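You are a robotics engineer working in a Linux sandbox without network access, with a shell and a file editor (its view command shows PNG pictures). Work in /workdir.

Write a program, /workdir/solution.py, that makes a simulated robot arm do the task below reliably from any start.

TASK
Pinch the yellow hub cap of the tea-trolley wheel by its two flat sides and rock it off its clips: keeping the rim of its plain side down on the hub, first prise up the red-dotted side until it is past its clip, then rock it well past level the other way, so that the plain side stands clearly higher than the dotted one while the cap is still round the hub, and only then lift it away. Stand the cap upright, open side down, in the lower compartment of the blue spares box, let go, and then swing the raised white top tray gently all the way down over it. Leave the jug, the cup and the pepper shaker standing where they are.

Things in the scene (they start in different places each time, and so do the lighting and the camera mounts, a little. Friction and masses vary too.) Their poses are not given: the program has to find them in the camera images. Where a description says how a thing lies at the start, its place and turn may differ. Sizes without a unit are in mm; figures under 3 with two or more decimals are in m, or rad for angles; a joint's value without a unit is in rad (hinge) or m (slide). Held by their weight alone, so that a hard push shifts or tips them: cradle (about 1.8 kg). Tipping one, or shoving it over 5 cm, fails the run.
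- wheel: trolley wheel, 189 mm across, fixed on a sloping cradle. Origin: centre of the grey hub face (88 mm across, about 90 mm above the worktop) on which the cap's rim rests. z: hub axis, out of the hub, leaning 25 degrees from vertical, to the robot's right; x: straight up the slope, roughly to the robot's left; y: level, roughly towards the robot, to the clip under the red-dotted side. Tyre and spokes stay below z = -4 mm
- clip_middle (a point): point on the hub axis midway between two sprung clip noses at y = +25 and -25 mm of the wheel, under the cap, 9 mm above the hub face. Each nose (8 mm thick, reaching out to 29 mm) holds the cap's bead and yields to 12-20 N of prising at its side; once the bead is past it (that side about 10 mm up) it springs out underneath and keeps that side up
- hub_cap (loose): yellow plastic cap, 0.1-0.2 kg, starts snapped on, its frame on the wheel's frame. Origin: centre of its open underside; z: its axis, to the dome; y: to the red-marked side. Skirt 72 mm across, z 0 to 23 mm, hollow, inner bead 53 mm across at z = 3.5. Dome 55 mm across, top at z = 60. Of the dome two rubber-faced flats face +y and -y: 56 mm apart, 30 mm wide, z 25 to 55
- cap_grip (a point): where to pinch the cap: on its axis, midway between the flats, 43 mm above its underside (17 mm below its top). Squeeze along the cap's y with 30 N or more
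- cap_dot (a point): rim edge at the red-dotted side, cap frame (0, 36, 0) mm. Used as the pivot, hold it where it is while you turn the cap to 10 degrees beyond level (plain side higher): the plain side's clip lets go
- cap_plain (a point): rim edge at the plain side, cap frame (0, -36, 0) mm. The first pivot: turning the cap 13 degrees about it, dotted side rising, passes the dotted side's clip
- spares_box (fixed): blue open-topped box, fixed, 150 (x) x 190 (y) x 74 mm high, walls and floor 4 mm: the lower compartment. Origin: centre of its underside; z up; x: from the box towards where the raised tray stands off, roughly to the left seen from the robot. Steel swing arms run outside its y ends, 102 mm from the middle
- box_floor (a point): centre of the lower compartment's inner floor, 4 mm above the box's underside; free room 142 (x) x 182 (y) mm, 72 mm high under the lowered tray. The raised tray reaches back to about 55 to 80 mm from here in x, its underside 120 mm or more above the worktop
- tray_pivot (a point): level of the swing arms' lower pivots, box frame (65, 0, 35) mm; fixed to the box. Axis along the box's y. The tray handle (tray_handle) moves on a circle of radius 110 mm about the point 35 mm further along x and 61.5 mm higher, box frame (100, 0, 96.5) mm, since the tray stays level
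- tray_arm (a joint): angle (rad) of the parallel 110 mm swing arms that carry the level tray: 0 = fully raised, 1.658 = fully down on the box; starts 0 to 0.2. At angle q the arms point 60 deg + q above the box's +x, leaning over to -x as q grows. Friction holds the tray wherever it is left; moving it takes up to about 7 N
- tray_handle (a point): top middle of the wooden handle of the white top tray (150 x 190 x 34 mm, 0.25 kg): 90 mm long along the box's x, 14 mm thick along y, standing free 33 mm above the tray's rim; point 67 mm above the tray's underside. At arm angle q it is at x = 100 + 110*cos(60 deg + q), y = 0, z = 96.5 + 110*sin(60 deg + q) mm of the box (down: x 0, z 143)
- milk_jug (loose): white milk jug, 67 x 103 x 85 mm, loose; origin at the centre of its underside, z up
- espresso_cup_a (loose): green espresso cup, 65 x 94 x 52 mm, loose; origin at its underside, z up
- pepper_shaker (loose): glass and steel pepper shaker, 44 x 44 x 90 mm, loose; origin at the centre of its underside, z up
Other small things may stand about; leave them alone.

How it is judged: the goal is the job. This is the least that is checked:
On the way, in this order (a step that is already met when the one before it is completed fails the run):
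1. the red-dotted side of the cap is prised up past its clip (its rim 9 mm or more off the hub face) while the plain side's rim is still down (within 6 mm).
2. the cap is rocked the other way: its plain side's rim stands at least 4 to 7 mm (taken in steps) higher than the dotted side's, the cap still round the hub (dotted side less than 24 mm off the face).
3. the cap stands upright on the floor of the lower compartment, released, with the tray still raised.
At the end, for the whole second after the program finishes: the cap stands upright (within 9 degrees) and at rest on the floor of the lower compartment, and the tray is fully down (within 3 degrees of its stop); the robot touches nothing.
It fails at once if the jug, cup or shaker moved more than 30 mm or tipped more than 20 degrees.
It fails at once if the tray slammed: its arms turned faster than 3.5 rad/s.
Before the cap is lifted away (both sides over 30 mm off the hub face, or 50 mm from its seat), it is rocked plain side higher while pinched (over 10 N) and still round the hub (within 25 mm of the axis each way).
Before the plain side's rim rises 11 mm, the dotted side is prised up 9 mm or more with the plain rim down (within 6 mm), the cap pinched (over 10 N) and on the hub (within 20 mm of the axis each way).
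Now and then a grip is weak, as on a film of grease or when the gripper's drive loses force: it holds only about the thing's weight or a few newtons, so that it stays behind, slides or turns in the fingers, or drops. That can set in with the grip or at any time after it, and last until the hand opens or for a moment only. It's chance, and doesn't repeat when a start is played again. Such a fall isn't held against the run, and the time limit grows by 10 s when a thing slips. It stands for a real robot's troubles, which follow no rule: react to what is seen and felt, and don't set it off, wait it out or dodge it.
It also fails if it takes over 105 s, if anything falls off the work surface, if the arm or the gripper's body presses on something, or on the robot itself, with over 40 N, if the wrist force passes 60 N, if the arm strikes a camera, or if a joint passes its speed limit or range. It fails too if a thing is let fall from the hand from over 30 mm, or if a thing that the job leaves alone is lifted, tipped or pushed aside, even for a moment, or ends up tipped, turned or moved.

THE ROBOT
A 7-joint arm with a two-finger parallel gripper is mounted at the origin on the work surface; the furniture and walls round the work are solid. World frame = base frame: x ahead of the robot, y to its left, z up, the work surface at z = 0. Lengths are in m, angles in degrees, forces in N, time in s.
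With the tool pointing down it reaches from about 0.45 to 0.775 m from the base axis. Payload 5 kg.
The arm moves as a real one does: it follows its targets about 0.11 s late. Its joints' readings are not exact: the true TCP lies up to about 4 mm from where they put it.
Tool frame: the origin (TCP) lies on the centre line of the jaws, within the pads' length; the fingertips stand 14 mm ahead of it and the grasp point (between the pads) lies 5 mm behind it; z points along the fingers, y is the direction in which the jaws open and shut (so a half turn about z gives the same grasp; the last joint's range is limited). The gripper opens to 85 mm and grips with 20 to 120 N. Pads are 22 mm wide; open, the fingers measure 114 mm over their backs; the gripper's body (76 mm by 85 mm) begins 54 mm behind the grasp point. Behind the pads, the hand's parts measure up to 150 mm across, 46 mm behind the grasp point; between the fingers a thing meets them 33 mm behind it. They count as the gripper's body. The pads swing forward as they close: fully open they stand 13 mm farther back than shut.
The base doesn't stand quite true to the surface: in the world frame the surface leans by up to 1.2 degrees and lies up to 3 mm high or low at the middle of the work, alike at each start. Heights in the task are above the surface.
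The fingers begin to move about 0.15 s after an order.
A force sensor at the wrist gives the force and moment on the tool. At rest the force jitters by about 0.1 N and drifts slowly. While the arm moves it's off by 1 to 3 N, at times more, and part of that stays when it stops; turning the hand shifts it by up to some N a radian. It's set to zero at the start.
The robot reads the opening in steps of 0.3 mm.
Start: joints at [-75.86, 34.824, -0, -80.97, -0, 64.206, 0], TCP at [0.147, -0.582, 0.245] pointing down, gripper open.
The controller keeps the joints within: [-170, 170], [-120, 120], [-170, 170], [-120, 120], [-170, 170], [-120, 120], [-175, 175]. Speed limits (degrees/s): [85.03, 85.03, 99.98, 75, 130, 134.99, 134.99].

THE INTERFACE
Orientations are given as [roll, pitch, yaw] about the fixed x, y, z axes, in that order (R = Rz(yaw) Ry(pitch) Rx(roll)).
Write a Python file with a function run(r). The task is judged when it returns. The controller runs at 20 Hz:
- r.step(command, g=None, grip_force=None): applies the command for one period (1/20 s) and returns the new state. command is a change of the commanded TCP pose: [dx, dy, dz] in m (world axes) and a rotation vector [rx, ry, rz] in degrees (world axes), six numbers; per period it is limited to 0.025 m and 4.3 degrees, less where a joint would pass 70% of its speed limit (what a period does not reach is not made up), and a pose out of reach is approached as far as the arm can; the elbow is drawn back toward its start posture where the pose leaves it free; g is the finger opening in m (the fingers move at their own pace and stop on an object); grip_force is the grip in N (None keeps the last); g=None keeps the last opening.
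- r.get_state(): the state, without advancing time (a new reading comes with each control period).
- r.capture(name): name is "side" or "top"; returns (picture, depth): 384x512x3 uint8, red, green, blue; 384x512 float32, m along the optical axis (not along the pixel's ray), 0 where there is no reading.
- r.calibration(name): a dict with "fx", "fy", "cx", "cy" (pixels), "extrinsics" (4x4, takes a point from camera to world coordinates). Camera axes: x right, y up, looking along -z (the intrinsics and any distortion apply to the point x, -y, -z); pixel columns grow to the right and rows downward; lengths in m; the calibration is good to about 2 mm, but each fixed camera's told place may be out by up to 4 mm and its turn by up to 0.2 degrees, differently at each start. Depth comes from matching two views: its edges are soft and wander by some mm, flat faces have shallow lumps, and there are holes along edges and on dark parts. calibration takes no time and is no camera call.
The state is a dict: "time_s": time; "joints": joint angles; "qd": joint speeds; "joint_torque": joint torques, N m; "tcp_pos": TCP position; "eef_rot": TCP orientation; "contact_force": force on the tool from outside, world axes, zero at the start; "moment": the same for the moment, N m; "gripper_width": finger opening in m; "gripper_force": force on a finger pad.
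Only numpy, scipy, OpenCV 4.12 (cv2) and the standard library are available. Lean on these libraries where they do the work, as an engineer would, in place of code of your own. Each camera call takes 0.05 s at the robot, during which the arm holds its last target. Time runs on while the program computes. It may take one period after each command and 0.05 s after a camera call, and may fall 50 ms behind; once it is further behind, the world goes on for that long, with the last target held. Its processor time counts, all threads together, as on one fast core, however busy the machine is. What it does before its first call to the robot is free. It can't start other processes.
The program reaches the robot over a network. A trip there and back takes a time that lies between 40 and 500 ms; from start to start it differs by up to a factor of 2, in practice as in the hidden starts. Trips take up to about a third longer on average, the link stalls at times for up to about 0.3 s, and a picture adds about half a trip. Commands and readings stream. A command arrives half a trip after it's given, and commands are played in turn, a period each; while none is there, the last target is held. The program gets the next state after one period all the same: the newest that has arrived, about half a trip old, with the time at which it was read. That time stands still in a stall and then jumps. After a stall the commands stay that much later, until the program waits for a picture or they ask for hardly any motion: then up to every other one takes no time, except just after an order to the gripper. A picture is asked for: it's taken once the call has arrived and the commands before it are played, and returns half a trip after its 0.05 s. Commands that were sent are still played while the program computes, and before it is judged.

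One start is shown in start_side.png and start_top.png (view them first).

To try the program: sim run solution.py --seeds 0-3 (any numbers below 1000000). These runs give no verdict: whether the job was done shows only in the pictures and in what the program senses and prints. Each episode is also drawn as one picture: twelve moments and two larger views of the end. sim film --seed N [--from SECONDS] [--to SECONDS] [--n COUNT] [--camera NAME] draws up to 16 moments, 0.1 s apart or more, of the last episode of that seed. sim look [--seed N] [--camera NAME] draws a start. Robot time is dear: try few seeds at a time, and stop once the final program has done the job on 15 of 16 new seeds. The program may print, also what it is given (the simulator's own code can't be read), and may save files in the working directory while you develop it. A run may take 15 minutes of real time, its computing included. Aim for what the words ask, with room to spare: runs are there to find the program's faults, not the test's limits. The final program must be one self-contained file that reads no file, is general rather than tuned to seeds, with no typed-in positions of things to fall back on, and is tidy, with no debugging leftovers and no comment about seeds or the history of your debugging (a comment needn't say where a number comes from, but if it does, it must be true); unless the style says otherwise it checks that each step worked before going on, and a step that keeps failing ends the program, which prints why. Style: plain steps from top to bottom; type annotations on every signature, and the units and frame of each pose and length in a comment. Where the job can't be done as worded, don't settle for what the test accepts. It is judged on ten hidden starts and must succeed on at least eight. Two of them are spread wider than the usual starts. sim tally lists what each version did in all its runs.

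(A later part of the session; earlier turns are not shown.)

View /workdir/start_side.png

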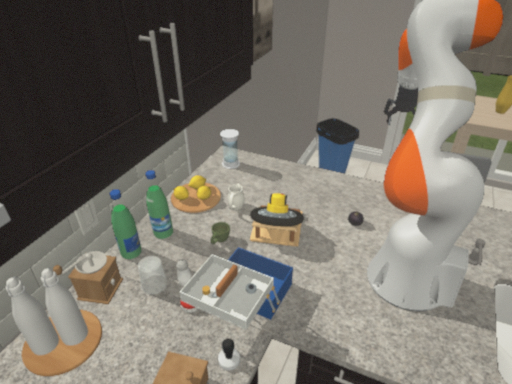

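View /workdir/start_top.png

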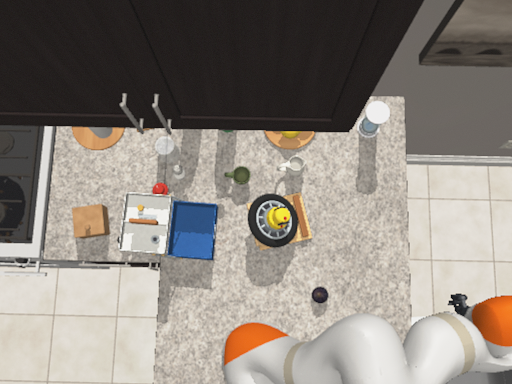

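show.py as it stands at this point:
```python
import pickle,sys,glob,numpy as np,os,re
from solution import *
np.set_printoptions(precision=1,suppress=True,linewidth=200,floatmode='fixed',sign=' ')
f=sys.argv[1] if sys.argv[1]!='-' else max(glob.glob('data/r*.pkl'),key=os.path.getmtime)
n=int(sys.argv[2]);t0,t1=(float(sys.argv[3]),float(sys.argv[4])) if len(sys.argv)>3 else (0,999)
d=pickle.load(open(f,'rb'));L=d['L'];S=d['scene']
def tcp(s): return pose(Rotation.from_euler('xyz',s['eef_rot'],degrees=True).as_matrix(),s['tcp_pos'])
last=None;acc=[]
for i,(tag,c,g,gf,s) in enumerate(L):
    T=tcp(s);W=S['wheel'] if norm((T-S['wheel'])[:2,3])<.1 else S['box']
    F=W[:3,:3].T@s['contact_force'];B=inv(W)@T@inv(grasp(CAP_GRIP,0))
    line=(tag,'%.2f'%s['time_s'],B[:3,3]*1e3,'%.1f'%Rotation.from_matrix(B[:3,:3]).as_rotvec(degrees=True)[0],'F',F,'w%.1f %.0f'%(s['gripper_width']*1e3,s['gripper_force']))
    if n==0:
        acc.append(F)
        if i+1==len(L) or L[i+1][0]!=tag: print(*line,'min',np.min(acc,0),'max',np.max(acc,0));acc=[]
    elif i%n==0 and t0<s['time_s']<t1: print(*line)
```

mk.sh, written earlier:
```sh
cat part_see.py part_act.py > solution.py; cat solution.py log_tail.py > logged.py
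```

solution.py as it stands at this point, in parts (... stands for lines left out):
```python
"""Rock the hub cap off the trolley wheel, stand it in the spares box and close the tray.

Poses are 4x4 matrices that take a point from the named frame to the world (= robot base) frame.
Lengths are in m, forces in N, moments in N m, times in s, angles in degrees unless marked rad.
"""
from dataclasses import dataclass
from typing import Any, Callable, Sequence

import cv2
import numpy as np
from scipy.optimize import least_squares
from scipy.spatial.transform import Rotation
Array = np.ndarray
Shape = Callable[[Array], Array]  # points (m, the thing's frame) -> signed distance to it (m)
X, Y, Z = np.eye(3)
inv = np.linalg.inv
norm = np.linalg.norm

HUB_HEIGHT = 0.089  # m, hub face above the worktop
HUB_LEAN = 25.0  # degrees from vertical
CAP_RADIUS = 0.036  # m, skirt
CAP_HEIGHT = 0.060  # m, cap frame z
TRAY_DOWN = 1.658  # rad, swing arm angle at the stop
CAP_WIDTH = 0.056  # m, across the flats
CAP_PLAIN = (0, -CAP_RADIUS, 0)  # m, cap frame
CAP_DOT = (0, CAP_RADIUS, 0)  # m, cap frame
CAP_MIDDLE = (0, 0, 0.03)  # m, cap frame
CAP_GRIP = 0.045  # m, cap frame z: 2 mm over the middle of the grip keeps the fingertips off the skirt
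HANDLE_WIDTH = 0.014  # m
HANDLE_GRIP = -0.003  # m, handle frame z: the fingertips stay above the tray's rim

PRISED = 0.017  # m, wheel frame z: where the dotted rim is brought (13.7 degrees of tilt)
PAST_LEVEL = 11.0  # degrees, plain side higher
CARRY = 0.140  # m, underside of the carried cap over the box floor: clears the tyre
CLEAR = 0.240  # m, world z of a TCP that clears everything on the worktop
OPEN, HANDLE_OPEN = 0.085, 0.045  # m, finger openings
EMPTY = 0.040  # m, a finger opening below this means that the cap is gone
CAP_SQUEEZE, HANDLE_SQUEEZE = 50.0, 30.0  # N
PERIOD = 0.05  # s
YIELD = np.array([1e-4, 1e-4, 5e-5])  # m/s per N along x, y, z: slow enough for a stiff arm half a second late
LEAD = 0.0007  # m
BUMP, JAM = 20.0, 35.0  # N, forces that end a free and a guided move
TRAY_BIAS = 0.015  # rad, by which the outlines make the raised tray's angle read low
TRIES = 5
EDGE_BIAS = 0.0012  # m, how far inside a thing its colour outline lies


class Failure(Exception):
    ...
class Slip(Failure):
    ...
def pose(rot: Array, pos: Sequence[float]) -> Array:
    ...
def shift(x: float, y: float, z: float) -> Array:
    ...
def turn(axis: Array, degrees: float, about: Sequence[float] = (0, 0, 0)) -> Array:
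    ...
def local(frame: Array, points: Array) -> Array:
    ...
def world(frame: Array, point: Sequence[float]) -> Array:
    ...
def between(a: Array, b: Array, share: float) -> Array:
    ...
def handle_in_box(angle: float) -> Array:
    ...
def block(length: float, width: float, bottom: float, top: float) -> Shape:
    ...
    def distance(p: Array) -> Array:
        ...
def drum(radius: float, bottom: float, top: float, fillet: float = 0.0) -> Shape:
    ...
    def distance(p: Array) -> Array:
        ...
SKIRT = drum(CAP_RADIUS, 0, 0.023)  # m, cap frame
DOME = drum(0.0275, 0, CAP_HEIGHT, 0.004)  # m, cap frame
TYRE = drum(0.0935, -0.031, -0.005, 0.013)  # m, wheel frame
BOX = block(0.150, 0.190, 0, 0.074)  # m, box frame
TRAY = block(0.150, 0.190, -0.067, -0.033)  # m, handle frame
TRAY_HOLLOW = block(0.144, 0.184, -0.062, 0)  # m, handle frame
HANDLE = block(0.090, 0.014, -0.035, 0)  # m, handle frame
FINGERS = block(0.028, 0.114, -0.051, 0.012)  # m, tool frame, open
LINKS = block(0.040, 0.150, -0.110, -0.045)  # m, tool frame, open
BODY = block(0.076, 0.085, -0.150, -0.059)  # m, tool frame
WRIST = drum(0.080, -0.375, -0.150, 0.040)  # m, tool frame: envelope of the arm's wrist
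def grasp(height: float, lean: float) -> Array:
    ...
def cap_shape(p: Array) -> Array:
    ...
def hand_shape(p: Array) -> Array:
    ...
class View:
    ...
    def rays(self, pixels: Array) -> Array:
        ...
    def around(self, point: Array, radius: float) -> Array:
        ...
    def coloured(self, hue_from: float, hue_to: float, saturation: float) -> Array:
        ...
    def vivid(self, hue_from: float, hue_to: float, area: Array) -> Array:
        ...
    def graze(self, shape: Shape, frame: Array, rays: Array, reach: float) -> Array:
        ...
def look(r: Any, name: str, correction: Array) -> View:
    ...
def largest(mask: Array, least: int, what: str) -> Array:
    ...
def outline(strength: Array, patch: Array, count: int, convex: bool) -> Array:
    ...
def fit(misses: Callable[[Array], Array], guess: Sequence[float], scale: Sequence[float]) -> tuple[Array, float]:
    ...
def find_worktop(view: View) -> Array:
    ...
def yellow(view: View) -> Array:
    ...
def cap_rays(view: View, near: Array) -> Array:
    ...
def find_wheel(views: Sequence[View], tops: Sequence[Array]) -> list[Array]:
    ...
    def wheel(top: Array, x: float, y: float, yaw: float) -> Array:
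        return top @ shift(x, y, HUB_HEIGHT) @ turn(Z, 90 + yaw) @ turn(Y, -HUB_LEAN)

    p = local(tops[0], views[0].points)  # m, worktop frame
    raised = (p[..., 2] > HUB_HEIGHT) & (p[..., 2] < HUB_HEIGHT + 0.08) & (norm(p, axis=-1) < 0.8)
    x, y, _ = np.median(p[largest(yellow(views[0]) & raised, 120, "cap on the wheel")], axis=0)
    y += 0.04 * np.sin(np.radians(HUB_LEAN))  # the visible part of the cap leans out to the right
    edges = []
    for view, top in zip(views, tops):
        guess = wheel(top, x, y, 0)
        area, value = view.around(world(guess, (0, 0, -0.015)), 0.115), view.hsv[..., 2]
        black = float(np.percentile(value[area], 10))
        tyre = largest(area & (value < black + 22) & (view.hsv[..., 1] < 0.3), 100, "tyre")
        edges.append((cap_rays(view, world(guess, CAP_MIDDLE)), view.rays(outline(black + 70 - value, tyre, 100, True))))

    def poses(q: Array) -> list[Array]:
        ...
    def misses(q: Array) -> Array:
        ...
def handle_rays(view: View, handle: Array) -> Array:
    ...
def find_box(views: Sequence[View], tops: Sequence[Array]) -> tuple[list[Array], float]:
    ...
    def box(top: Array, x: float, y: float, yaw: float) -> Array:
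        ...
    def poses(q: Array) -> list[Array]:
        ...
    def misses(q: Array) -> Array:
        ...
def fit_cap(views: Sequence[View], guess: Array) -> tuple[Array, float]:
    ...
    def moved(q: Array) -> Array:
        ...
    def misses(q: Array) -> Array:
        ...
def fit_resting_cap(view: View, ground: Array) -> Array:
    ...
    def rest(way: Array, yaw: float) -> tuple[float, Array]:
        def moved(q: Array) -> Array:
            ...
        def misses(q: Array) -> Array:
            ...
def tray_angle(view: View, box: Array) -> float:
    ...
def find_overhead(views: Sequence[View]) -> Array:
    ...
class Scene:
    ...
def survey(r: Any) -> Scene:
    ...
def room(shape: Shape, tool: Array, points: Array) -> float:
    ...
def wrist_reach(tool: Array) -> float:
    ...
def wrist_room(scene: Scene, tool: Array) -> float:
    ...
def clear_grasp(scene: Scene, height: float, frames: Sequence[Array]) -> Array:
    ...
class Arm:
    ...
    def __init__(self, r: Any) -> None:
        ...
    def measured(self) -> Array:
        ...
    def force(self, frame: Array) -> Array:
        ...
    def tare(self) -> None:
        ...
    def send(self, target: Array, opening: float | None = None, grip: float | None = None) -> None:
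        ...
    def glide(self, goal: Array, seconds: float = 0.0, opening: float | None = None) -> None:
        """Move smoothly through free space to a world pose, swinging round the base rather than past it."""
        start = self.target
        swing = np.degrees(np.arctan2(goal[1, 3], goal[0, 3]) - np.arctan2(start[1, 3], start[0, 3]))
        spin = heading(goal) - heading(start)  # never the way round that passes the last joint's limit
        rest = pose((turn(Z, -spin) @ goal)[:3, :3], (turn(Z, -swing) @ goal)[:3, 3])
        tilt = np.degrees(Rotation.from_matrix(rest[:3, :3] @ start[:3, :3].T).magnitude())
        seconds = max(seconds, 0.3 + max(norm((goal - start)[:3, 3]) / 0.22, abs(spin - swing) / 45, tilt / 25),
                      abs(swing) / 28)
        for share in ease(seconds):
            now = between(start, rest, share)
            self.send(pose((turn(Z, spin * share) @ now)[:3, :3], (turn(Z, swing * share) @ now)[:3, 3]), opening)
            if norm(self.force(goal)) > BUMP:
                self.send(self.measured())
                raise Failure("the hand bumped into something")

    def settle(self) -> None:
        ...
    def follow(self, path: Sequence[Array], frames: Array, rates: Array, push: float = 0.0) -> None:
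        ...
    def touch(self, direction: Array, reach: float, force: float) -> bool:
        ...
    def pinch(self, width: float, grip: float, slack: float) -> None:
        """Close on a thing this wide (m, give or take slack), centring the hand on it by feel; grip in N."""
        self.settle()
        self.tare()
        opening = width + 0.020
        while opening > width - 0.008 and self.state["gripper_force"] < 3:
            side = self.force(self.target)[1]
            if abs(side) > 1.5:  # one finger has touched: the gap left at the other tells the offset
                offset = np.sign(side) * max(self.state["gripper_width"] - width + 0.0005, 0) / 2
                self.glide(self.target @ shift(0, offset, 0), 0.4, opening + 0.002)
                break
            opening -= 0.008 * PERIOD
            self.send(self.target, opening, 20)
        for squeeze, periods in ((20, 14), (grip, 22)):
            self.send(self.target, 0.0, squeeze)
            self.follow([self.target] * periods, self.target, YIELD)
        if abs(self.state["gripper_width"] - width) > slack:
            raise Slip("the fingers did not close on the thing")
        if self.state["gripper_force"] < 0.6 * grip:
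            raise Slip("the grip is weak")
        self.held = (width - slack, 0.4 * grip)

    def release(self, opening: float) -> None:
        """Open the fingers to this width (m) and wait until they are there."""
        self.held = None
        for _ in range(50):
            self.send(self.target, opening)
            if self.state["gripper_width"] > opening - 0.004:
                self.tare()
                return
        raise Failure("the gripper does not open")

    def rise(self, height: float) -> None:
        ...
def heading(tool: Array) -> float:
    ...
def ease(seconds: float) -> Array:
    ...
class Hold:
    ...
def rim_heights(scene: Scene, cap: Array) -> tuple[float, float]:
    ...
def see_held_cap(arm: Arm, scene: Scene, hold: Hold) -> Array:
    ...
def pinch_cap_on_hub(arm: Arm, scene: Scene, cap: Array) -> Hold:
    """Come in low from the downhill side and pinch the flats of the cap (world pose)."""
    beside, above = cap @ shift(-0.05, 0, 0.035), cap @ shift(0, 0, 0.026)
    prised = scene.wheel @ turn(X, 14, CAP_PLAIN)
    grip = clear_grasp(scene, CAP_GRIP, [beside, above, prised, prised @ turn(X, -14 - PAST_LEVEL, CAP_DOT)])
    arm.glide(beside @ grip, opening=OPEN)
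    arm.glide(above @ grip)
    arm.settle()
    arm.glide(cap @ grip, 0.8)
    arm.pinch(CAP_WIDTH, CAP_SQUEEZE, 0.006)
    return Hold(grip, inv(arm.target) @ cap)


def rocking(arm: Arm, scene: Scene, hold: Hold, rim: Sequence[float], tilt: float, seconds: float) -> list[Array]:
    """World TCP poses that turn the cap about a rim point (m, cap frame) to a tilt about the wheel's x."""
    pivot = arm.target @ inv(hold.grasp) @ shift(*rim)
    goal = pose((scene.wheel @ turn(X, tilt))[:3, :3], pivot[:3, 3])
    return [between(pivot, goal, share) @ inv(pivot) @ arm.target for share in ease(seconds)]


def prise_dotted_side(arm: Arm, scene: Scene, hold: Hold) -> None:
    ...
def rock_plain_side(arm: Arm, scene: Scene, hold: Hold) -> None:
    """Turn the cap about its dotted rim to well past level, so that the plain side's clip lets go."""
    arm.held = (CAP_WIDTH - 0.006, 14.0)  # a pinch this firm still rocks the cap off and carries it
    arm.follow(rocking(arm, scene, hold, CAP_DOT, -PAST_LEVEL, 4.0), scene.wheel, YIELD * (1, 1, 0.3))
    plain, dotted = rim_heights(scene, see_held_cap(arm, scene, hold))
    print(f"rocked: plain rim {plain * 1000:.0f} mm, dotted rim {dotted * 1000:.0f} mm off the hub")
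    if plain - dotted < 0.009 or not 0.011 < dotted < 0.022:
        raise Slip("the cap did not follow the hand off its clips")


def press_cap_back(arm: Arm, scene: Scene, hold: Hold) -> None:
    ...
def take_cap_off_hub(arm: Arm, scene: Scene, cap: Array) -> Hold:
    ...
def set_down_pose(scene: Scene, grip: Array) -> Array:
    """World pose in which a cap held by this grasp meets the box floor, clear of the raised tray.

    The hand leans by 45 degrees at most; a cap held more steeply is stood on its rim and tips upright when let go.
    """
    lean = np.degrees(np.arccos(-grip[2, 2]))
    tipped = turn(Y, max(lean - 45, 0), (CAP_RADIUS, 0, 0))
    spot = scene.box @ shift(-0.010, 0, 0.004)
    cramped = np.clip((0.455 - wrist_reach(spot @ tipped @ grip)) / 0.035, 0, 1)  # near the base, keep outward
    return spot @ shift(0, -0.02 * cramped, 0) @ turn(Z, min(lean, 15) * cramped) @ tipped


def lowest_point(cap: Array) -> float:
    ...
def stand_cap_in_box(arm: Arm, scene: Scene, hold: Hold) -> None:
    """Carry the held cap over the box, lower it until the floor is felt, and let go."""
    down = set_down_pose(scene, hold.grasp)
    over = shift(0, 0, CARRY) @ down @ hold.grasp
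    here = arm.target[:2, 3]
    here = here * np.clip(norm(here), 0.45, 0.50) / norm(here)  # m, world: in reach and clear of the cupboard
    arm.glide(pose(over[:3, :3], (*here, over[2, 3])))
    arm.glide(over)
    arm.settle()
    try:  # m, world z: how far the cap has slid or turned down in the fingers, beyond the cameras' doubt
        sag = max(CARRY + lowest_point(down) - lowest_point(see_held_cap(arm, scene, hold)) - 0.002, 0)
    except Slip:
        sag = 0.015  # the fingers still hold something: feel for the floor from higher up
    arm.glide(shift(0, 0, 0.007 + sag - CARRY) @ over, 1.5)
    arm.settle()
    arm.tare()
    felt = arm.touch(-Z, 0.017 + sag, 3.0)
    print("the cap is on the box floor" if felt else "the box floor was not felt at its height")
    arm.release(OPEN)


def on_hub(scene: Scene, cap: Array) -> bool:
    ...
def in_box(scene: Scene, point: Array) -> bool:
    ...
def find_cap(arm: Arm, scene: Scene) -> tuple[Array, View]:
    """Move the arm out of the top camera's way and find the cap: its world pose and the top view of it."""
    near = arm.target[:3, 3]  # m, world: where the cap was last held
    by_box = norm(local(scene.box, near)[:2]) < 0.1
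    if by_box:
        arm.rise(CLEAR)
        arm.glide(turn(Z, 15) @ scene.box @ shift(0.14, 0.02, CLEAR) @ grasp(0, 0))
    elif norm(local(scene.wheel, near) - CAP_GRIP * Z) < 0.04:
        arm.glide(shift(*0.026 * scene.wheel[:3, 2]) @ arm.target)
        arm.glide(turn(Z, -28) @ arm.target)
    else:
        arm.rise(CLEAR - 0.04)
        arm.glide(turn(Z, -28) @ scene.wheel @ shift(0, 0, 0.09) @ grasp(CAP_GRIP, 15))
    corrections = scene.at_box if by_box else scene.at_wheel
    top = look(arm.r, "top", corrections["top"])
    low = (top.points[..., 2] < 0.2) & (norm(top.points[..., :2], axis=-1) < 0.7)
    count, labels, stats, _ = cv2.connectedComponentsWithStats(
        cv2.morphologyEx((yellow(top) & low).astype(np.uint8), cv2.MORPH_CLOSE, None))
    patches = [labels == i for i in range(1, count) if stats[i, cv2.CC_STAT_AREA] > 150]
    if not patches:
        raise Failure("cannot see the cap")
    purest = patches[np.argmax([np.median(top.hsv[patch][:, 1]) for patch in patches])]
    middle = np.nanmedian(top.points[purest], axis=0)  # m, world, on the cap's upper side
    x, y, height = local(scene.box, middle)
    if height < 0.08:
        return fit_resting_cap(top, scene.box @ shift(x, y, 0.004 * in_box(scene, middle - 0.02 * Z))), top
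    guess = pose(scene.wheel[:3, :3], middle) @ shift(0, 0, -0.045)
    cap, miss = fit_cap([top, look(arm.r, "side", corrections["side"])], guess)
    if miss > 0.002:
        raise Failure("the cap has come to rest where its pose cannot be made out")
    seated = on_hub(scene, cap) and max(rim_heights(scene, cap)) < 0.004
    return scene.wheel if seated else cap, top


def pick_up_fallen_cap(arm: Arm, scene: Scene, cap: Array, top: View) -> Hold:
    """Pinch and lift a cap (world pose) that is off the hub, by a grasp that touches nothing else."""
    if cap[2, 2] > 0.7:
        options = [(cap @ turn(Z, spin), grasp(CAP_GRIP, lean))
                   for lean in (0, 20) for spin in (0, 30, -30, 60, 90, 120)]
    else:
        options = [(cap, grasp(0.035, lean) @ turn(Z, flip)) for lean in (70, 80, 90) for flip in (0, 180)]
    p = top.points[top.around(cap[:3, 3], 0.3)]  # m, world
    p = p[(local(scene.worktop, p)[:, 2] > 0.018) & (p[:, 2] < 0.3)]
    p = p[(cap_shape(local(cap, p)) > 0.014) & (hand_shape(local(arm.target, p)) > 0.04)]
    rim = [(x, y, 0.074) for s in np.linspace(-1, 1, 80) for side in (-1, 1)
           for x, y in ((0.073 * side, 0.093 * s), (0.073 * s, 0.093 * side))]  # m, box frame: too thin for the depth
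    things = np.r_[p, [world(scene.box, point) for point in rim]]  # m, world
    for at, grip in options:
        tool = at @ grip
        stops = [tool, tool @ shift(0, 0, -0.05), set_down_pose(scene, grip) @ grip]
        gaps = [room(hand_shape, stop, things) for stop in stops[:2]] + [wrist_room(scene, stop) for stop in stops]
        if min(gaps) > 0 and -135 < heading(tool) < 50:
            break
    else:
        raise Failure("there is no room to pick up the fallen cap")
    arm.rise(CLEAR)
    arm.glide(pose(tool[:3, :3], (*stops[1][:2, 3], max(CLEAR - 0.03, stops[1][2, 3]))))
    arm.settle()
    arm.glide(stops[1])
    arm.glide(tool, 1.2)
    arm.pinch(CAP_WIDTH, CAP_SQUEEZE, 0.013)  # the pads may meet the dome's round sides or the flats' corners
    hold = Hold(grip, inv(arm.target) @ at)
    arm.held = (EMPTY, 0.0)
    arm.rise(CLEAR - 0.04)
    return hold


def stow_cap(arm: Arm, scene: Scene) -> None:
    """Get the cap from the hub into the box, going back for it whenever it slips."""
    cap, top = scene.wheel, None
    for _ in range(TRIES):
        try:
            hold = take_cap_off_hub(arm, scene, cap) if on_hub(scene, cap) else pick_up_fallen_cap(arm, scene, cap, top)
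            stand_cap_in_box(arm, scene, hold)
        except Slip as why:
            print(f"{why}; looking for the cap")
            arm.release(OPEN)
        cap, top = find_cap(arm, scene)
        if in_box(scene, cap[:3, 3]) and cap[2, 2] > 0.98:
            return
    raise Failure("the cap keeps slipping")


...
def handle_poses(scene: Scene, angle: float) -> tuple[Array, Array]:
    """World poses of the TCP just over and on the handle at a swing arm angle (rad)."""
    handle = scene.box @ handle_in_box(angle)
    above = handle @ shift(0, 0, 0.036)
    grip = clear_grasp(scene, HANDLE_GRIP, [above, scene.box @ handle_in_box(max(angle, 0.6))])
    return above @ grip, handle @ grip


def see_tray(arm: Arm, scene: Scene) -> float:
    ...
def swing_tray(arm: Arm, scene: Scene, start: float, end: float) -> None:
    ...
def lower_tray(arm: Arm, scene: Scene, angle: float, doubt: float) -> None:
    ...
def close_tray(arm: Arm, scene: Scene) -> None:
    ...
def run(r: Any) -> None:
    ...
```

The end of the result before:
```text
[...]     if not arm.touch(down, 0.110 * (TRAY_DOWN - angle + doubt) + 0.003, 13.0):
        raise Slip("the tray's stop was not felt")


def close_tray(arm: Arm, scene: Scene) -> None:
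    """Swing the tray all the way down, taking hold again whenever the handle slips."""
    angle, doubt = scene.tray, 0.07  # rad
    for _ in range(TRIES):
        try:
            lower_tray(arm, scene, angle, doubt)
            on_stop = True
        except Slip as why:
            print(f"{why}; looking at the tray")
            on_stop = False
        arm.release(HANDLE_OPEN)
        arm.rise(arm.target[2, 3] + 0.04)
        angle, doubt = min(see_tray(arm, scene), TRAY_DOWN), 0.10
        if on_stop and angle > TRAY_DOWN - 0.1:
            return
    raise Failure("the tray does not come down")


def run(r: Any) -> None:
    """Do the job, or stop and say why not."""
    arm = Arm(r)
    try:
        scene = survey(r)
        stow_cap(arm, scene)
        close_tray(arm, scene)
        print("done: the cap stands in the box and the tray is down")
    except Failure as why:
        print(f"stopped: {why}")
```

```bash
cd /workdir; python3 - <<'E'
def rep(s,a,b):
    assert a in s,a
    return s.replace(a,b)
s=open('part_see.py').read()
s=rep(s,'''        edges.append((cap_rays(view, world(guess, CAP_MIDDLE)), view.rays(outline(black + 70 - value, tyre, 100, True))))
''','''        edges.append((cap_rays(view, world(guess, CAP_MIDDLE)),
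                      view.rays(outline(black + 70 - value, tyre, 100, True))))
''')
s=rep(s,"Lengths are in m, forces in N, moments in N m, times","Lengths are in m, forces in N, times")
s=rep(s,"Poses are 4x4 matrices that take a point from the named frame to the world (= robot base) frame.","Poses are 4x4 matrices; a world pose takes a point from a thing's frame to the world (= robot base) frame.")
s=rep(s,"LEAD = 0.0007  # m","LEAD = 0.0007  # m, most by which a command may lead the arm while it feels for a contact")
s=rep(s,"CAP_RADIUS = 0.036  # m, skirt","CAP_RADIUS = 0.036  # m, of the skirt, about the cap frame's z")
s=rep(s,"CAP_WIDTH = 0.056  # m, across the flats","CAP_WIDTH = 0.056  # m, across the flats, along the cap frame's y")
s=rep(s,"HANDLE_WIDTH = 0.014  # m","HANDLE_WIDTH = 0.014  # m, along the handle frame's y")
s=rep(s,'Frames' if False else "Lengths are in m, forces","Frames are those of the task; the handle frame has the box's axes and its origin on the handle's top middle.\nLengths are in m, forces")
open('part_see.py','w').write(s)
s=open('part_act.py').read()
s=rep(s,'''            if norm(self.force(goal)) > BUMP:''','''            if norm(self.state["contact_force"]) > BUMP:''')
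s=rep(s,'''                self.tare()
                return
        raise Failure("the gripper''','''                return
        raise Failure("the gripper''')
s=rep(s,'''                offset = np.sign(side) * max(self.state["gripper_width"] - width + 0.0005, 0) / 2
                self.glide(self.target @ shift(0, offset, 0), 0.4, opening + 0.002)
                break
            opening -= 0.008 * PERIOD
''','''                opening = self.state["gripper_width"]
                offset = np.sign(side) * max(opening - width + 0.0005, 0) / 2  # m, tool frame y
                self.send(self.target, opening)
                self.follow([self.target @ shift(0, offset * share, 0) for share in ease(0.4)], self.target, 0 * YIELD)
                break
            opening -= 0.007 * PERIOD
''')
s=rep(s,"        opening = width + 0.020\n","        opening = width + 0.020  # m\n")
s=rep(s,'''    beside, above = cap @ shift(-0.05, 0, 0.035), cap @ shift(0, 0, 0.026)
    prised = scene.wheel @ turn(X, 14, CAP_PLAIN)
''','''    beside, above = cap @ shift(-0.05, 0, 0.035), cap @ shift(0, 0, 0.026)  # world poses, shifts in m
    prised = scene.wheel @ turn(X, 14, CAP_PLAIN)  # world pose
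''')
s=rep(s,"shift(*rim)\n","shift(*rim)  # world pose\n")
s=rep(s,"    over = shift(0, 0, CARRY) @ down @ hold.grasp\n","    over = shift(0, 0, CARRY) @ down @ hold.grasp  # world pose of the TCP\n")
s=rep(s,"    spot = scene.box @ shift(-0.010, 0, 0.004)\n","    spot = scene.box @ shift(-0.010, 0, 0.004)  # world pose, shift in m\n")
s=rep(s,"    x, y, height = local(scene.box, middle)\n","    x, y, height = local(scene.box, middle)  # m, box frame\n")
s=rep(s,"    above = handle @ shift(0, 0, 0.036)\n","    above = handle @ shift(0, 0, 0.036)  # world pose, shift in m\n")
s=rep(s,'''        tool = at @ grip
''','''        tool = at @ grip  # world pose of the TCP; the stops add its approach and the set-down
''')
s=rep(s,"    arm.held = (CAP_WIDTH - 0.006, 14.0)  # a pinch","    arm.held = (CAP_WIDTH - 0.006, 14.0)  # m, N: a pinch")
s=rep(s,'''            hold = take_cap_off_hub(arm, scene, cap) if on_hub(scene, cap) else pick_up_fallen_cap(arm, scene, cap, top)
''','''            if on_hub(scene, cap):
                hold = take_cap_off_hub(arm, scene, cap)
            else:
                hold = pick_up_fallen_cap(arm, scene, cap, top)
''')
open('part_act.py','w').write(s)
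E
sh mk.sh; awk 'length>120{print FILENAME": "FNR}' solution.py
sed "s|^INJECT=.*|INJECT=[];clear_grasp=lambda s,h,f:grasp(h,25)|" logged.py > inj.py; sim run inj.py --seeds 16; python3 show.py - 0 | cut -c1-150 | grep -v "glide\|settle"
sed "s|^INJECT=.*|INJECT=[('stand_cap_/glide',46,.075,False),('stand_cap_/glide',52,0.0,False)]|" logged.py > inj.py; sim run inj.py --seeds 0;  python3 show.py - 0 | tail -n +13
```

```text
seed 16: ran (77.11 s, 0.71 s of it while the program computed)
  peaks (forces smoothed over 0.04 s; joint_speed as a share of its limit): {'wrist_N': 19.24, 'joint_speed': 0.56}
  printed:
    prised: plain rim 3 mm, dotted rim 16 mm off the hub
    rocked: plain rim 33 mm, dotted rim 16 mm off the hub
    the cap is on the box floor
    done: the cap stands in the box and the tray is down
    data/r206294.pkl
seed 16 drawn, picture: /workdir/pics/film_50_16.png
1 run
pinch_cap_/pinch 9.11 [ 19.0   0.1   9.0] 0.0 F [ 0.1  2.0  1.7] w56.0 8 min [-0.3  0.4 -1.2] max [ 0.6  2.1  3.6]
pinch/follow 9.82 [ 19.0   0.1   9.1] 0.0 F [-0.4  1.3  1.6] w55.7 21 min [-0.8  1.3  1.6] max [-0.3  2.6  5.9]
pinch_cap_/pinch 9.85 [ 19.0   0.1   9.1] 0.0 F [-0.4  1.2  1.6] w55.7 21 min [-0.4  1.2  1.6] max [-0.4  1.2  1.6]
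pinch/follow 10.97 [ 18.9   0.1   9.3] -0.0 F [-0.2  0.3  0.5] w54.8 52 min [-0.5  0.2  0.4] max [ 0.2  2.1  3.2]
prise_dott/follow 15.47 [19.3 -2.7 17.1] 13.2 F [ 1.2 -0.9  3.6] w54.8 53 min [-0.2 -1.4 -2.6] max [ 2.6  5.3  5.4]
rock_plain/follow 19.92 [ 19.2   0.2  32.0] -10.2 F [-0.1  0.1 -2.2] w54.8 54 min [-0.5 -4.0 -6.4] max [ 1.6  0.9  3.6]
stand_cap_/touch 45.22 [  9.0   0.0  12.6] 0.0 F [-0.5  0.5  2.8] w54.8 54 min [-0.5  0.0 -2.1] max [ 0.6  0.5  2.8]
stand_cap_/release 45.88 [  9.0   0.0  12.7] -0.0 F [ 0.5  0.2 -0.5] w82.4 0 min [-3.3  0.1 -1.7] max [  0.5   1.9  16.3]
lower_tray/pinch 55.64 [172.0  -0.3 153.9] -0.0 F [ 1.5 -4.1 -1.9] w14.1 2 min [ 0.3 -4.1 -1.9] max [ 1.5  0.4 -0.3]
pinch/follow 56.03 [171.9  -0.4 153.9] -0.1 F [ 2.2 -3.9 -3.5] w14.1 4 min [ 1.0 -4.7 -3.5] max [ 2.2 -3.6 -0.8]
lower_tray/pinch 56.08 [172.0  -0.2 153.8] -0.0 F [ 0.6 -1.0 -0.5] w14.6 1 min [ 0.6 -1.0 -0.5] max [ 0.6 -1.0 -0.5]
pinch/follow 56.78 [172.0  -0.5 153.8] 0.0 F [ 0.3  0.9  0.8] w13.5 23 min [ 0.2 -0.4 -0.5] max [ 0.6  1.0  1.9]
lower_tray/pinch 56.83 [172.0  -0.6 153.8] -0.0 F [ 0.4  0.9  0.8] w13.5 23 min [ 0.4  0.9  0.8] max [ 0.4  0.9  0.8]
pinch/follow 57.94 [172.0  -0.5 153.9] 0.0 F [ 0.5  0.2 -0.5] w13.2 33 min [ 0.2  0.2 -0.5] max [ 0.5  0.8  1.5]
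swing_tray/follow 68.08 [  25.2    0.8  112.6] 0.0 F [ 3.2  1.4 -1.5] w13.2 33 min [ 0.5 -1.1 -6.9] max [ 4.8  2.4 -0.5]
lower_tray/touch 73.98 [  20.3    0.8  102.8] 0.0 F [  0.3   5.0  14.8] w13.2 35 min [-0.3  1.3 -1.3] max [  3.2   5.0  14.8]
close_tray/release 74.64 [  20.1    0.6  102.9] -0.0 F [ 0.4  0.3 -0.4] w43.6 0 min [ 0.4  0.2 -0.5] max [  2.7   5.6  17.9]
seed 0: ran (79.98 s, 0.98 s of it while the program computed)
  peaks (forces smoothed over 0.04 s; joint_speed as a share of its limit): {'wrist_N': 33.5, 'joint_speed': 0.52}
  printed:
    prised: plain rim 3 mm, dotted rim 16 mm off the hub
    rocked: plain rim 31 mm, dotted rim 15 mm off the hub
    inject stand_cap_/glide 46
    inject stand_cap_/glide 52
    the grip gave way; looking for the cap
    the cap is on the box floor
    done: the cap stands in the box and the tray is down
    data/r229383.pkl
seed 0 drawn, picture: /workdir/pics/film_51_0.png
1 run
take_cap_o/glide 20.86 [ 0.8 -1.1 39.2] -11.0 F [-0.5 -1.7  0.3] w55.1 54 min [-0.8 -1.9 -0.4] max [-0.1 -1.1  0.3]
stand_cap_/glide 24.06 [-202.4 -105.1  148.0] -0.0 F [ 0.6 -0.8 -1.0] w39.6 0 min [-1.8 -3.3 -1.5] max [ 0.8  0.1  1.2]
stow_cap/release 25.26 [-107.7  -68.0  146.2] 0.0 F [-0.2 -1.0  0.2] w84.1 0 min [-5.7 -3.1 -1.0] max [ 5.3  0.7  0.7]
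rise/glide 25.66 [-107.8  -68.0  146.2] -0.0 F [-0.1 -1.0 -0.0] w85.0 0 min [-0.3 -1.1 -0.1] max [-0.1 -0.8  0.1]
find_cap/glide 29.02 [-709.5  -23.2  179.2] -11.1 F [-1.3 -2.4  2.4] w85.0 0 min [-6.5 -4.4 -1.1] max [ 1.4  0.6  2.4]
rise/glide 30.44 [-748.9   14.0  187.8] -12.8 F [-1.8 -2.4  2.5] w85.0 0 min [-1.8 -2.5 -0.1] max [-1.2 -2.0  2.6]
pick_up_fa/glide 33.04 [-300.2  -60.1  176.5] -0.2 F [ 0.4 -1.5 -0.3] w85.0 0 min [-2.9 -2.8 -0.3] max [ 1.2 -0.7  3.1]
pick_up_fa/settle 33.54 [-270.7  -46.7  173.7] 0.0 F [-0.2 -1.1  0.1] w85.0 0 min [-0.2 -2.2 -0.5] max [ 1.2 -0.5  0.7]
pick_up_fa/glide 35.64 [-272.5  -48.1   10.2] 0.0 F [-0.3 -1.6 -0.3] w85.0 0 min [-1.1 -2.0 -1.2] max [ 0.6 -0.4  2.6]
pinch/settle 36.04 [-272.5  -48.1    0.0] 0.0 F [-0.2 -1.2  0.3] w85.0 0 min [-0.4 -1.5 -0.6] max [ 0.2 -1.1  0.3]
pick_up_fa/pinch 38.39 [-272.5  -48.0    0.0] 0.0 F [-0.2  0.5  7.4] w62.6 6 min [-0.4 -1.4  0.1] max [-0.1  0.5  7.4]
pinch/follow 39.08 [-272.6  -47.9    0.3] 0.0 F [-1.1 -0.1  6.8] w61.7 20 min [-1.1 -0.1  6.8] max [-0.1  2.5 16.8]
pick_up_fa/pinch 39.12 [-272.6  -47.9    0.3] 0.0 F [-1.1 -0.3  5.7] w61.7 20 min [-1.1 -0.3  5.7] max [-1.1 -0.3  5.7]
pinch/follow 40.24 [-272.5  -47.8    0.7] -0.0 F [-0.1 -1.6 -0.2] w60.6 52 min [-1.0 -2.0 -0.2] max [-0.1  0.8 14.1]
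rise/glide 41.29 [-270.9  -46.7  121.2] -0.0 F [-0.2 -1.6 -0.4] w60.6 52 min [-1.0 -1.8 -2.8] max [ 0.3 -0.2 -0.3]
stand_cap_/glide 43.33 [-40.6 -19.3 144.7] 0.0 F [ 0.4 -1.2 -0.4] w60.6 52 min [-2.1 -3.0 -2.2] max [ 1.2  0.3  0.4]
stand_cap_/settle 43.74 [ -8.1   1.6 143.9] 0.0 F [-0.0 -0.9 -1.3] w60.6 52 min [-0.0 -1.1 -2.0] max [ 1.3 -0.4 -1.0]
stand_cap_/glide 45.63 [-9.6  0.3 31.1] 0.0 F [ 0.1 -1.2 -1.1] w60.6 52 min [-1.3 -1.9 -3.7] max [ 0.7 -0.6 -0.1]
stand_cap_/settle 46.06 [-9.9  0.1 11.5] 0.0 F [-0.2 -1.2 -1.3] w60.6 52 min [-0.5 -1.6 -2.1] max [ 0.3 -0.8 -1.3]
stand_cap_/touch 50.11 [-10.0   0.1   4.6] 0.0 F [-1.3  0.5  6.2] w60.6 53 min [-1.3 -1.3 -1.5] max [ 0.2  0.5  6.2]
stand_cap_/release 50.70 [-9.9  0.0  4.7] -0.0 F [-0.1 -1.2  0.3] w83.8 0 min [-3.7 -1.3  0.1] max [-0.1  3.7 24.4]
rise/glide 51.91 [ -7.6   1.5 156.1] -0.0 F [ 0.2 -0.6  0.2] w85.0 0 min [-1.2 -1.7 -1.6] max [ 0.6 -0.3  0.6]
find_cap/glide 53.45 [ 186.1  116.8  193.5] 0.2 F [ 0.3  0.6  1.2] w85.0 0 min [-1.8 -2.4 -0.3] max [ 1.3  0.6  1.3]
lower_tray/glide 55.30 [ 155.5   28.8  189.5] 0.0 F [-1.6 -2.0  0.3] w45.1 0 min [-1.6 -2.0 -0.9] max [ 0.8  1.6  0.7]
lower_tray/settle 55.70 [ 135.2    0.1  188.7] 0.0 F [-0.3 -1.3  0.0] w45.1 0 min [-1.8 -2.6 -0.4] max [-0.3 -1.3  1.0]
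lower_tray/glide 56.50 [ 135.1    0.0  166.5] 0.0 F [-0.5 -1.3  0.2] w45.1 0 min [-0.6 -1.4 -0.4] max [ 0.2 -0.8  0.6]
pinch/settle 56.89 [ 135.0    0.0  152.8] 0.0 F [-0.2 -0.9  0.1] w45.1 0 min [-0.5 -1.8 -0.6] max [ 0.6 -0.9  0.1]
lower_tray/pinch 60.04 [135.1  -0.2 152.8] -0.0 F [-0.2 -3.9 -0.6] w14.9 1 min [-0.3 -3.9 -0.6] max [-0.0 -0.9  0.3]
pinch/follow 60.45 [135.1  -0.2 152.7] -0.0 F [-0.4 -2.1  0.7] w14.9 1 min [-0.4 -7.4 -1.2] max [ 0.1 -2.1  0.7]
lower_tray/pinch 60.50 [135.1  -0.3 152.8] -0.0 F [-0.8 -2.0  0.6] w14.9 0 min [-0.8 -2.0  0.6] max [-0.8 -2.0  0.6]
pinch/follow 61.19 [135.1  -0.7 152.8] 0.0 F [-0.7 -0.8  1.5] w13.5 22 min [-0.8 -1.3  0.0] max [-0.1 -0.8  1.5]
lower_tray/pinch 61.25 [135.2  -0.7 152.8] -0.0 F [-0.6 -0.8  1.5] w13.5 22 min [-0.6 -0.8  1.5] max [-0.6 -0.8  1.5]
pinch/follow 62.34 [135.2  -0.7 152.9] -0.0 F [ 0.1 -0.9  0.5] w13.5 33 min [-0.7 -1.0  0.4] max [ 0.1 -0.7  2.8]
swing_tray/follow 71.73 [  3.7  -0.2 107.2] 0.0 F [-6.3 -1.4  5.0] w13.5 33 min [-6.6 -1.8 -3.0] max [  5.3   3.4  16.7]
lower_tray/touch 76.99 [-2.5 -0.3 95.4] 0.0 F [-10.2   2.0  24.4] w13.5 36 min [-11.0  -1.9   3.7] max [-5.0  2.0 24.4]
close_tray/release 77.60 [-2.0 -0.2 95.3] -0.0 F [-0.2 -0.9  0.3] w43.9 0 min [-10.7  -1.1  -0.1] max [  0.1   3.6  32.1]
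rise/glide 78.09 [ -1.9   0.1 105.2] 0.0 F [ 0.2 -0.4 -0.3] w45.1 0 min [-0.7 -1.1 -0.9] max [ 0.2 -0.4  0.1]
```

```bash
cd /workdir; sed "s|^INJECT=.*|INJECT=[('take_cap_o/glide',1,.075,False),('take_cap_o/glide',16,0.0,False)]|" logged.py > inj.py; sim run inj.py --seeds 4;  python3 show.py - 0 | tail -n +13 | head -22
```

```text
seed 4: ran (83.64 s, 2.0 s of it while the program computed)
  peaks (forces smoothed over 0.04 s; joint_speed as a share of its limit): {'wrist_N': 10.96, 'joint_speed': 0.42}
  printed:
    prised: plain rim 2 mm, dotted rim 16 mm off the hub
    rocked: plain rim 31 mm, dotted rim 15 mm off the hub
    inject take_cap_o/glide 1
    inject take_cap_o/glide 16
    the grip gave way; looking for the cap
    the fingers did not close on the thing; looking for the cap
    the fingers did not close on the thing; looking for the cap
    the fingers did not close on the thing; looking for the cap
    the fingers did not close on the thing; looking for the cap
    stopped: the cap keeps slipping
    data/r233375.pkl
seed 4 drawn, picture: /workdir/pics/film_52_4.png
1 run
take_cap_o/glide 21.51 [ 0.6 -2.7 38.4] -11.0 F [ 0.5  1.1 -0.7] w74.9 0 min [-0.4  0.3 -2.2] max [ 0.6  1.1 -0.2]
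stand_cap_/glide 22.07 [ 0.2 -2.0 46.8] -10.1 F [ 0.2  0.6 -0.7] w33.0 0 min [-0.0  0.5 -0.8] max [ 0.5  1.0 -0.3]
stow_cap/release 23.07 [-1.7  1.1 52.2] -5.1 F [ 0.1  0.4 -0.3] w84.1 0 min [-0.2 -1.1 -1.4] max [ 2.0  0.8  0.2]
rise/glide 23.50 [-0.3  1.3 55.1] -5.1 F [-0.4  0.5 -1.5] w85.0 0 min [-0.4  0.3 -1.6] max [ 0.2  0.5 -0.4]
find_cap/glide 24.95 [-398.7  174.8  178.9] -14.0 F [-0.7  0.9 -0.7] w85.0 0 min [-0.7 -1.5 -1.8] max [ 2.3  1.1  0.8]
rise/glide 26.23 [-422.3  203.3  189.6] -16.0 F [ 1.1  0.8 -1.4] w85.0 0 min [ 0.9  0.1 -1.6] max [ 1.1  0.8 -0.4]
pick_up_fa/glide 27.18 [-428.1  118.8  195.6] -12.1 F [ 2.1  0.5 -1.1] w85.0 0 min [ 0.7  0.3 -1.5] max [ 2.1  1.8  1.0]
pick_up_fa/settle 27.62 [-425.5   78.7  185.6] -10.6 F [ 0.6  0.4 -0.4] w85.0 0 min [ 0.6 -1.3 -1.2] max [ 1.8  0.4 -0.1]
pick_up_fa/glide 29.82 [-411.4   64.3    1.3] -10.6 F [ 0.5 -0.1 -0.4] w85.0 0 min [-0.7 -0.4 -2.1] max [ 1.5  1.3  0.9]
pinch/settle 30.21 [-407.1   61.1   -7.4] -10.6 F [ 1.0  0.2 -0.5] w85.0 0 min [ 0.3 -0.2 -0.7] max [ 1.0  0.4  0.4]
pick_up_fa/pinch 34.27 [-407.1   61.0   -7.4] -10.6 F [ 0.9  0.2 -0.4] w50.5 0 min [ 0.8  0.2 -0.6] max [ 1.0  0.4 -0.2]
pinch/follow 34.97 [-407.1   61.0   -7.3] -10.6 F [ 1.1  0.2  1.6] w37.6 27 min [-0.6 -0.4 -0.5] max [ 2.2  0.6  2.2]
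pick_up_fa/pinch 35.02 [-407.1   61.0   -7.3] -10.6 F [ 1.1  0.1  1.7] w37.6 27 min [ 1.1  0.1  1.7] max [ 1.1  0.1  1.7]
pinch/follow 36.12 [-407.1   60.9   -7.2] -10.6 F [ 0.8  0.2  0.5] w37.6 54 min [ 0.8  0.0  0.5] max [ 1.2  0.7  2.2]
stow_cap/release 36.88 [-407.1   61.0   -7.2] -10.6 F [ 0.8  0.4 -0.4] w84.1 0 min [ 0.8 -0.1 -0.5] max [ 1.0  0.4  0.6]
rise/glide 38.02 [-405.4   61.8   99.1] -10.6 F [ 1.3  0.6 -1.3] w85.0 0 min [ 0.3 -1.3 -4.6] max [ 1.8  1.7  2.9]
find_cap/glide 39.02 [-418.4  129.3  178.1] -13.0 F [ 1.0  0.5 -0.5] w85.0 0 min [ 0.2 -1.0 -1.4] max [ 1.6  1.1  1.2]
rise/glide 40.43 [-422.5  203.3  187.3] -16.0 F [ 0.8  0.2  0.7] w85.0 0 min [ 0.8  0.2 -1.3] max [ 1.4  0.3  0.7]
pick_up_fa/glide 41.48 [-426.8  131.0  196.1] -10.5 F [ 0.5 -0.3 -0.2] w85.0 0 min [ 0.1 -0.3 -2.8] max [ 1.6  2.6  0.4]
pick_up_fa/settle 42.02 [-423.0   80.4  182.4] -7.4 F [ 0.9  0.4 -0.1] w85.0 0 min [ 0.3 -0.8 -0.5] max [ 2.5  0.4  0.3]
pick_up_fa/glide 44.23 [-415.6   71.2    3.7] -7.3 F [ 0.8  0.6 -1.0] w85.0 0 min [-0.4 -1.0 -2.0] max [ 1.8  1.2  2.0]
pinch/settle 44.68 [-410.9   67.6  -10.9] -7.3 F [ 1.0  0.0 -0.3] w85.0 0 min [ 0.5 -0.1 -0.8] max [ 1.2  0.9 -0.1]
```

```bash
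cd /workdir; cp data/r233375.pkl data/lying3.pk; cat > t12.py <<'E'
import pickle
from solution import *
class R:
    def __init__(s,c,cal):s.c=c;s.cal=cal
    def capture(s,n):return s.c
    def calibration(s,n):return s.cal
o=[]
def tcp(s): return pose(Rotation.from_euler('xyz',s['eef_rot'],degrees=True).as_matrix(),s['tcp_pos'])
for f,idxs,xy,cor in(('lying3',(4,5,6),(-.42,.06,0),'at_wheel'),('lying2',(-2,),(-.15,-.02,0),'at_box')):
  d=pickle.load(open(f'data/{f}.pk','rb'));S=Scene(**d['scene'])
  for idx in idxs:
    k,n,c=d['C'][idx];v=look(R(c,d['cal'][n]),n,getattr(S,cor)[n]);cap=fit_resting_cap(v,S.box@shift(*xy));print(np.round((inv(S.box)@cap)[:3,2:].T,3).ravel())
    px=lambda p:(lambda l:v.centre-v.focal*l[:2]/l[2])(local(v.eye,p));u,w=px(world(cap,CAP_MIDDLE)).astype(int)
    im=cv2.resize(c[0][w-20:w+20,u-20:u+20,::-1],None,fx=10,fy=10,interpolation=cv2.INTER_CUBIC);F=lambda p:((px(p)-(u-20,w-20)+.5)*10).astype(int)
    for r_,z in((.036,0),(.036,.023),(.0275,.06)): cv2.polylines(im,[np.array([F(world(cap,(r_*np.cos(a),r_*np.sin(a),z))) for a in np.arange(0,6.3,.2)])],True,(0,0,255))
    s=[s for t,_,_,_,s in d['L'][k:] if t=='pick_up_fa/pinch'][0];T=tcp(s)
    cv2.line(im,F(world(T,(0,-.04,-.005))),F(world(T,(0,.04,-.005))),(255,0,0),2);print(local(cap,world(T,(0,0,-.005))),[round(s['gripper_width'],4) for t,_,_,_,s in d['L'][k:] if t=='stow_cap/release'][:1])
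    m=yellow(v)&v.around(world(cap,CAP_MIDDLE),.06);print('h',np.nanpercentile(local(S.box,v.points[m])[:,2],[50,90]), 'table',np.nanmedian(local(S.box,v.points[v.around(world(cap,CAP_MIDDLE),.08)&~m])[:,2]))
    o.append(im)
cv2.imwrite('pics/c.png',np.hstack(o))
E
python3 t12.py; sim film --seed 4 --from 30 --to 36 --n 4 --camera top
```

View /workdir/pics/c.png

View /workdir/pics/film_52_4.png

```text
[-0.77   0.603 -0.208 -0.391  0.048  0.04 ]
[-5.21711420e-06 -6.74578873e-05  4.53572301e-02] [0.0376]
h [0.04717691 0.07142791] table 0.0018217430867374356
[-0.768  0.606 -0.208 -0.389  0.05   0.04 ]
[-2.48881891e-05 -1.18631485e-04  4.58767903e-02] [0.0376]
h [0.04601696 0.06892779] table 0.0004861951783593192
[-0.776  0.596 -0.208 -0.386  0.053  0.04 ]
[-3.93638476e-05 -6.15815503e-05  4.53544194e-02] [0.0376]
h [0.04558529 0.07196059] table 0.0002932062654476378
[ 0.987  0.162  0.    -0.18  -0.025  0.035]
[-3.02860595e-05  1.57296168e-05  4.58338269e-02] [0.0482]
h [0.05705497 0.07085545] table 0.00025792861317340164
picture: /workdir/pics/part_4_4.png
```

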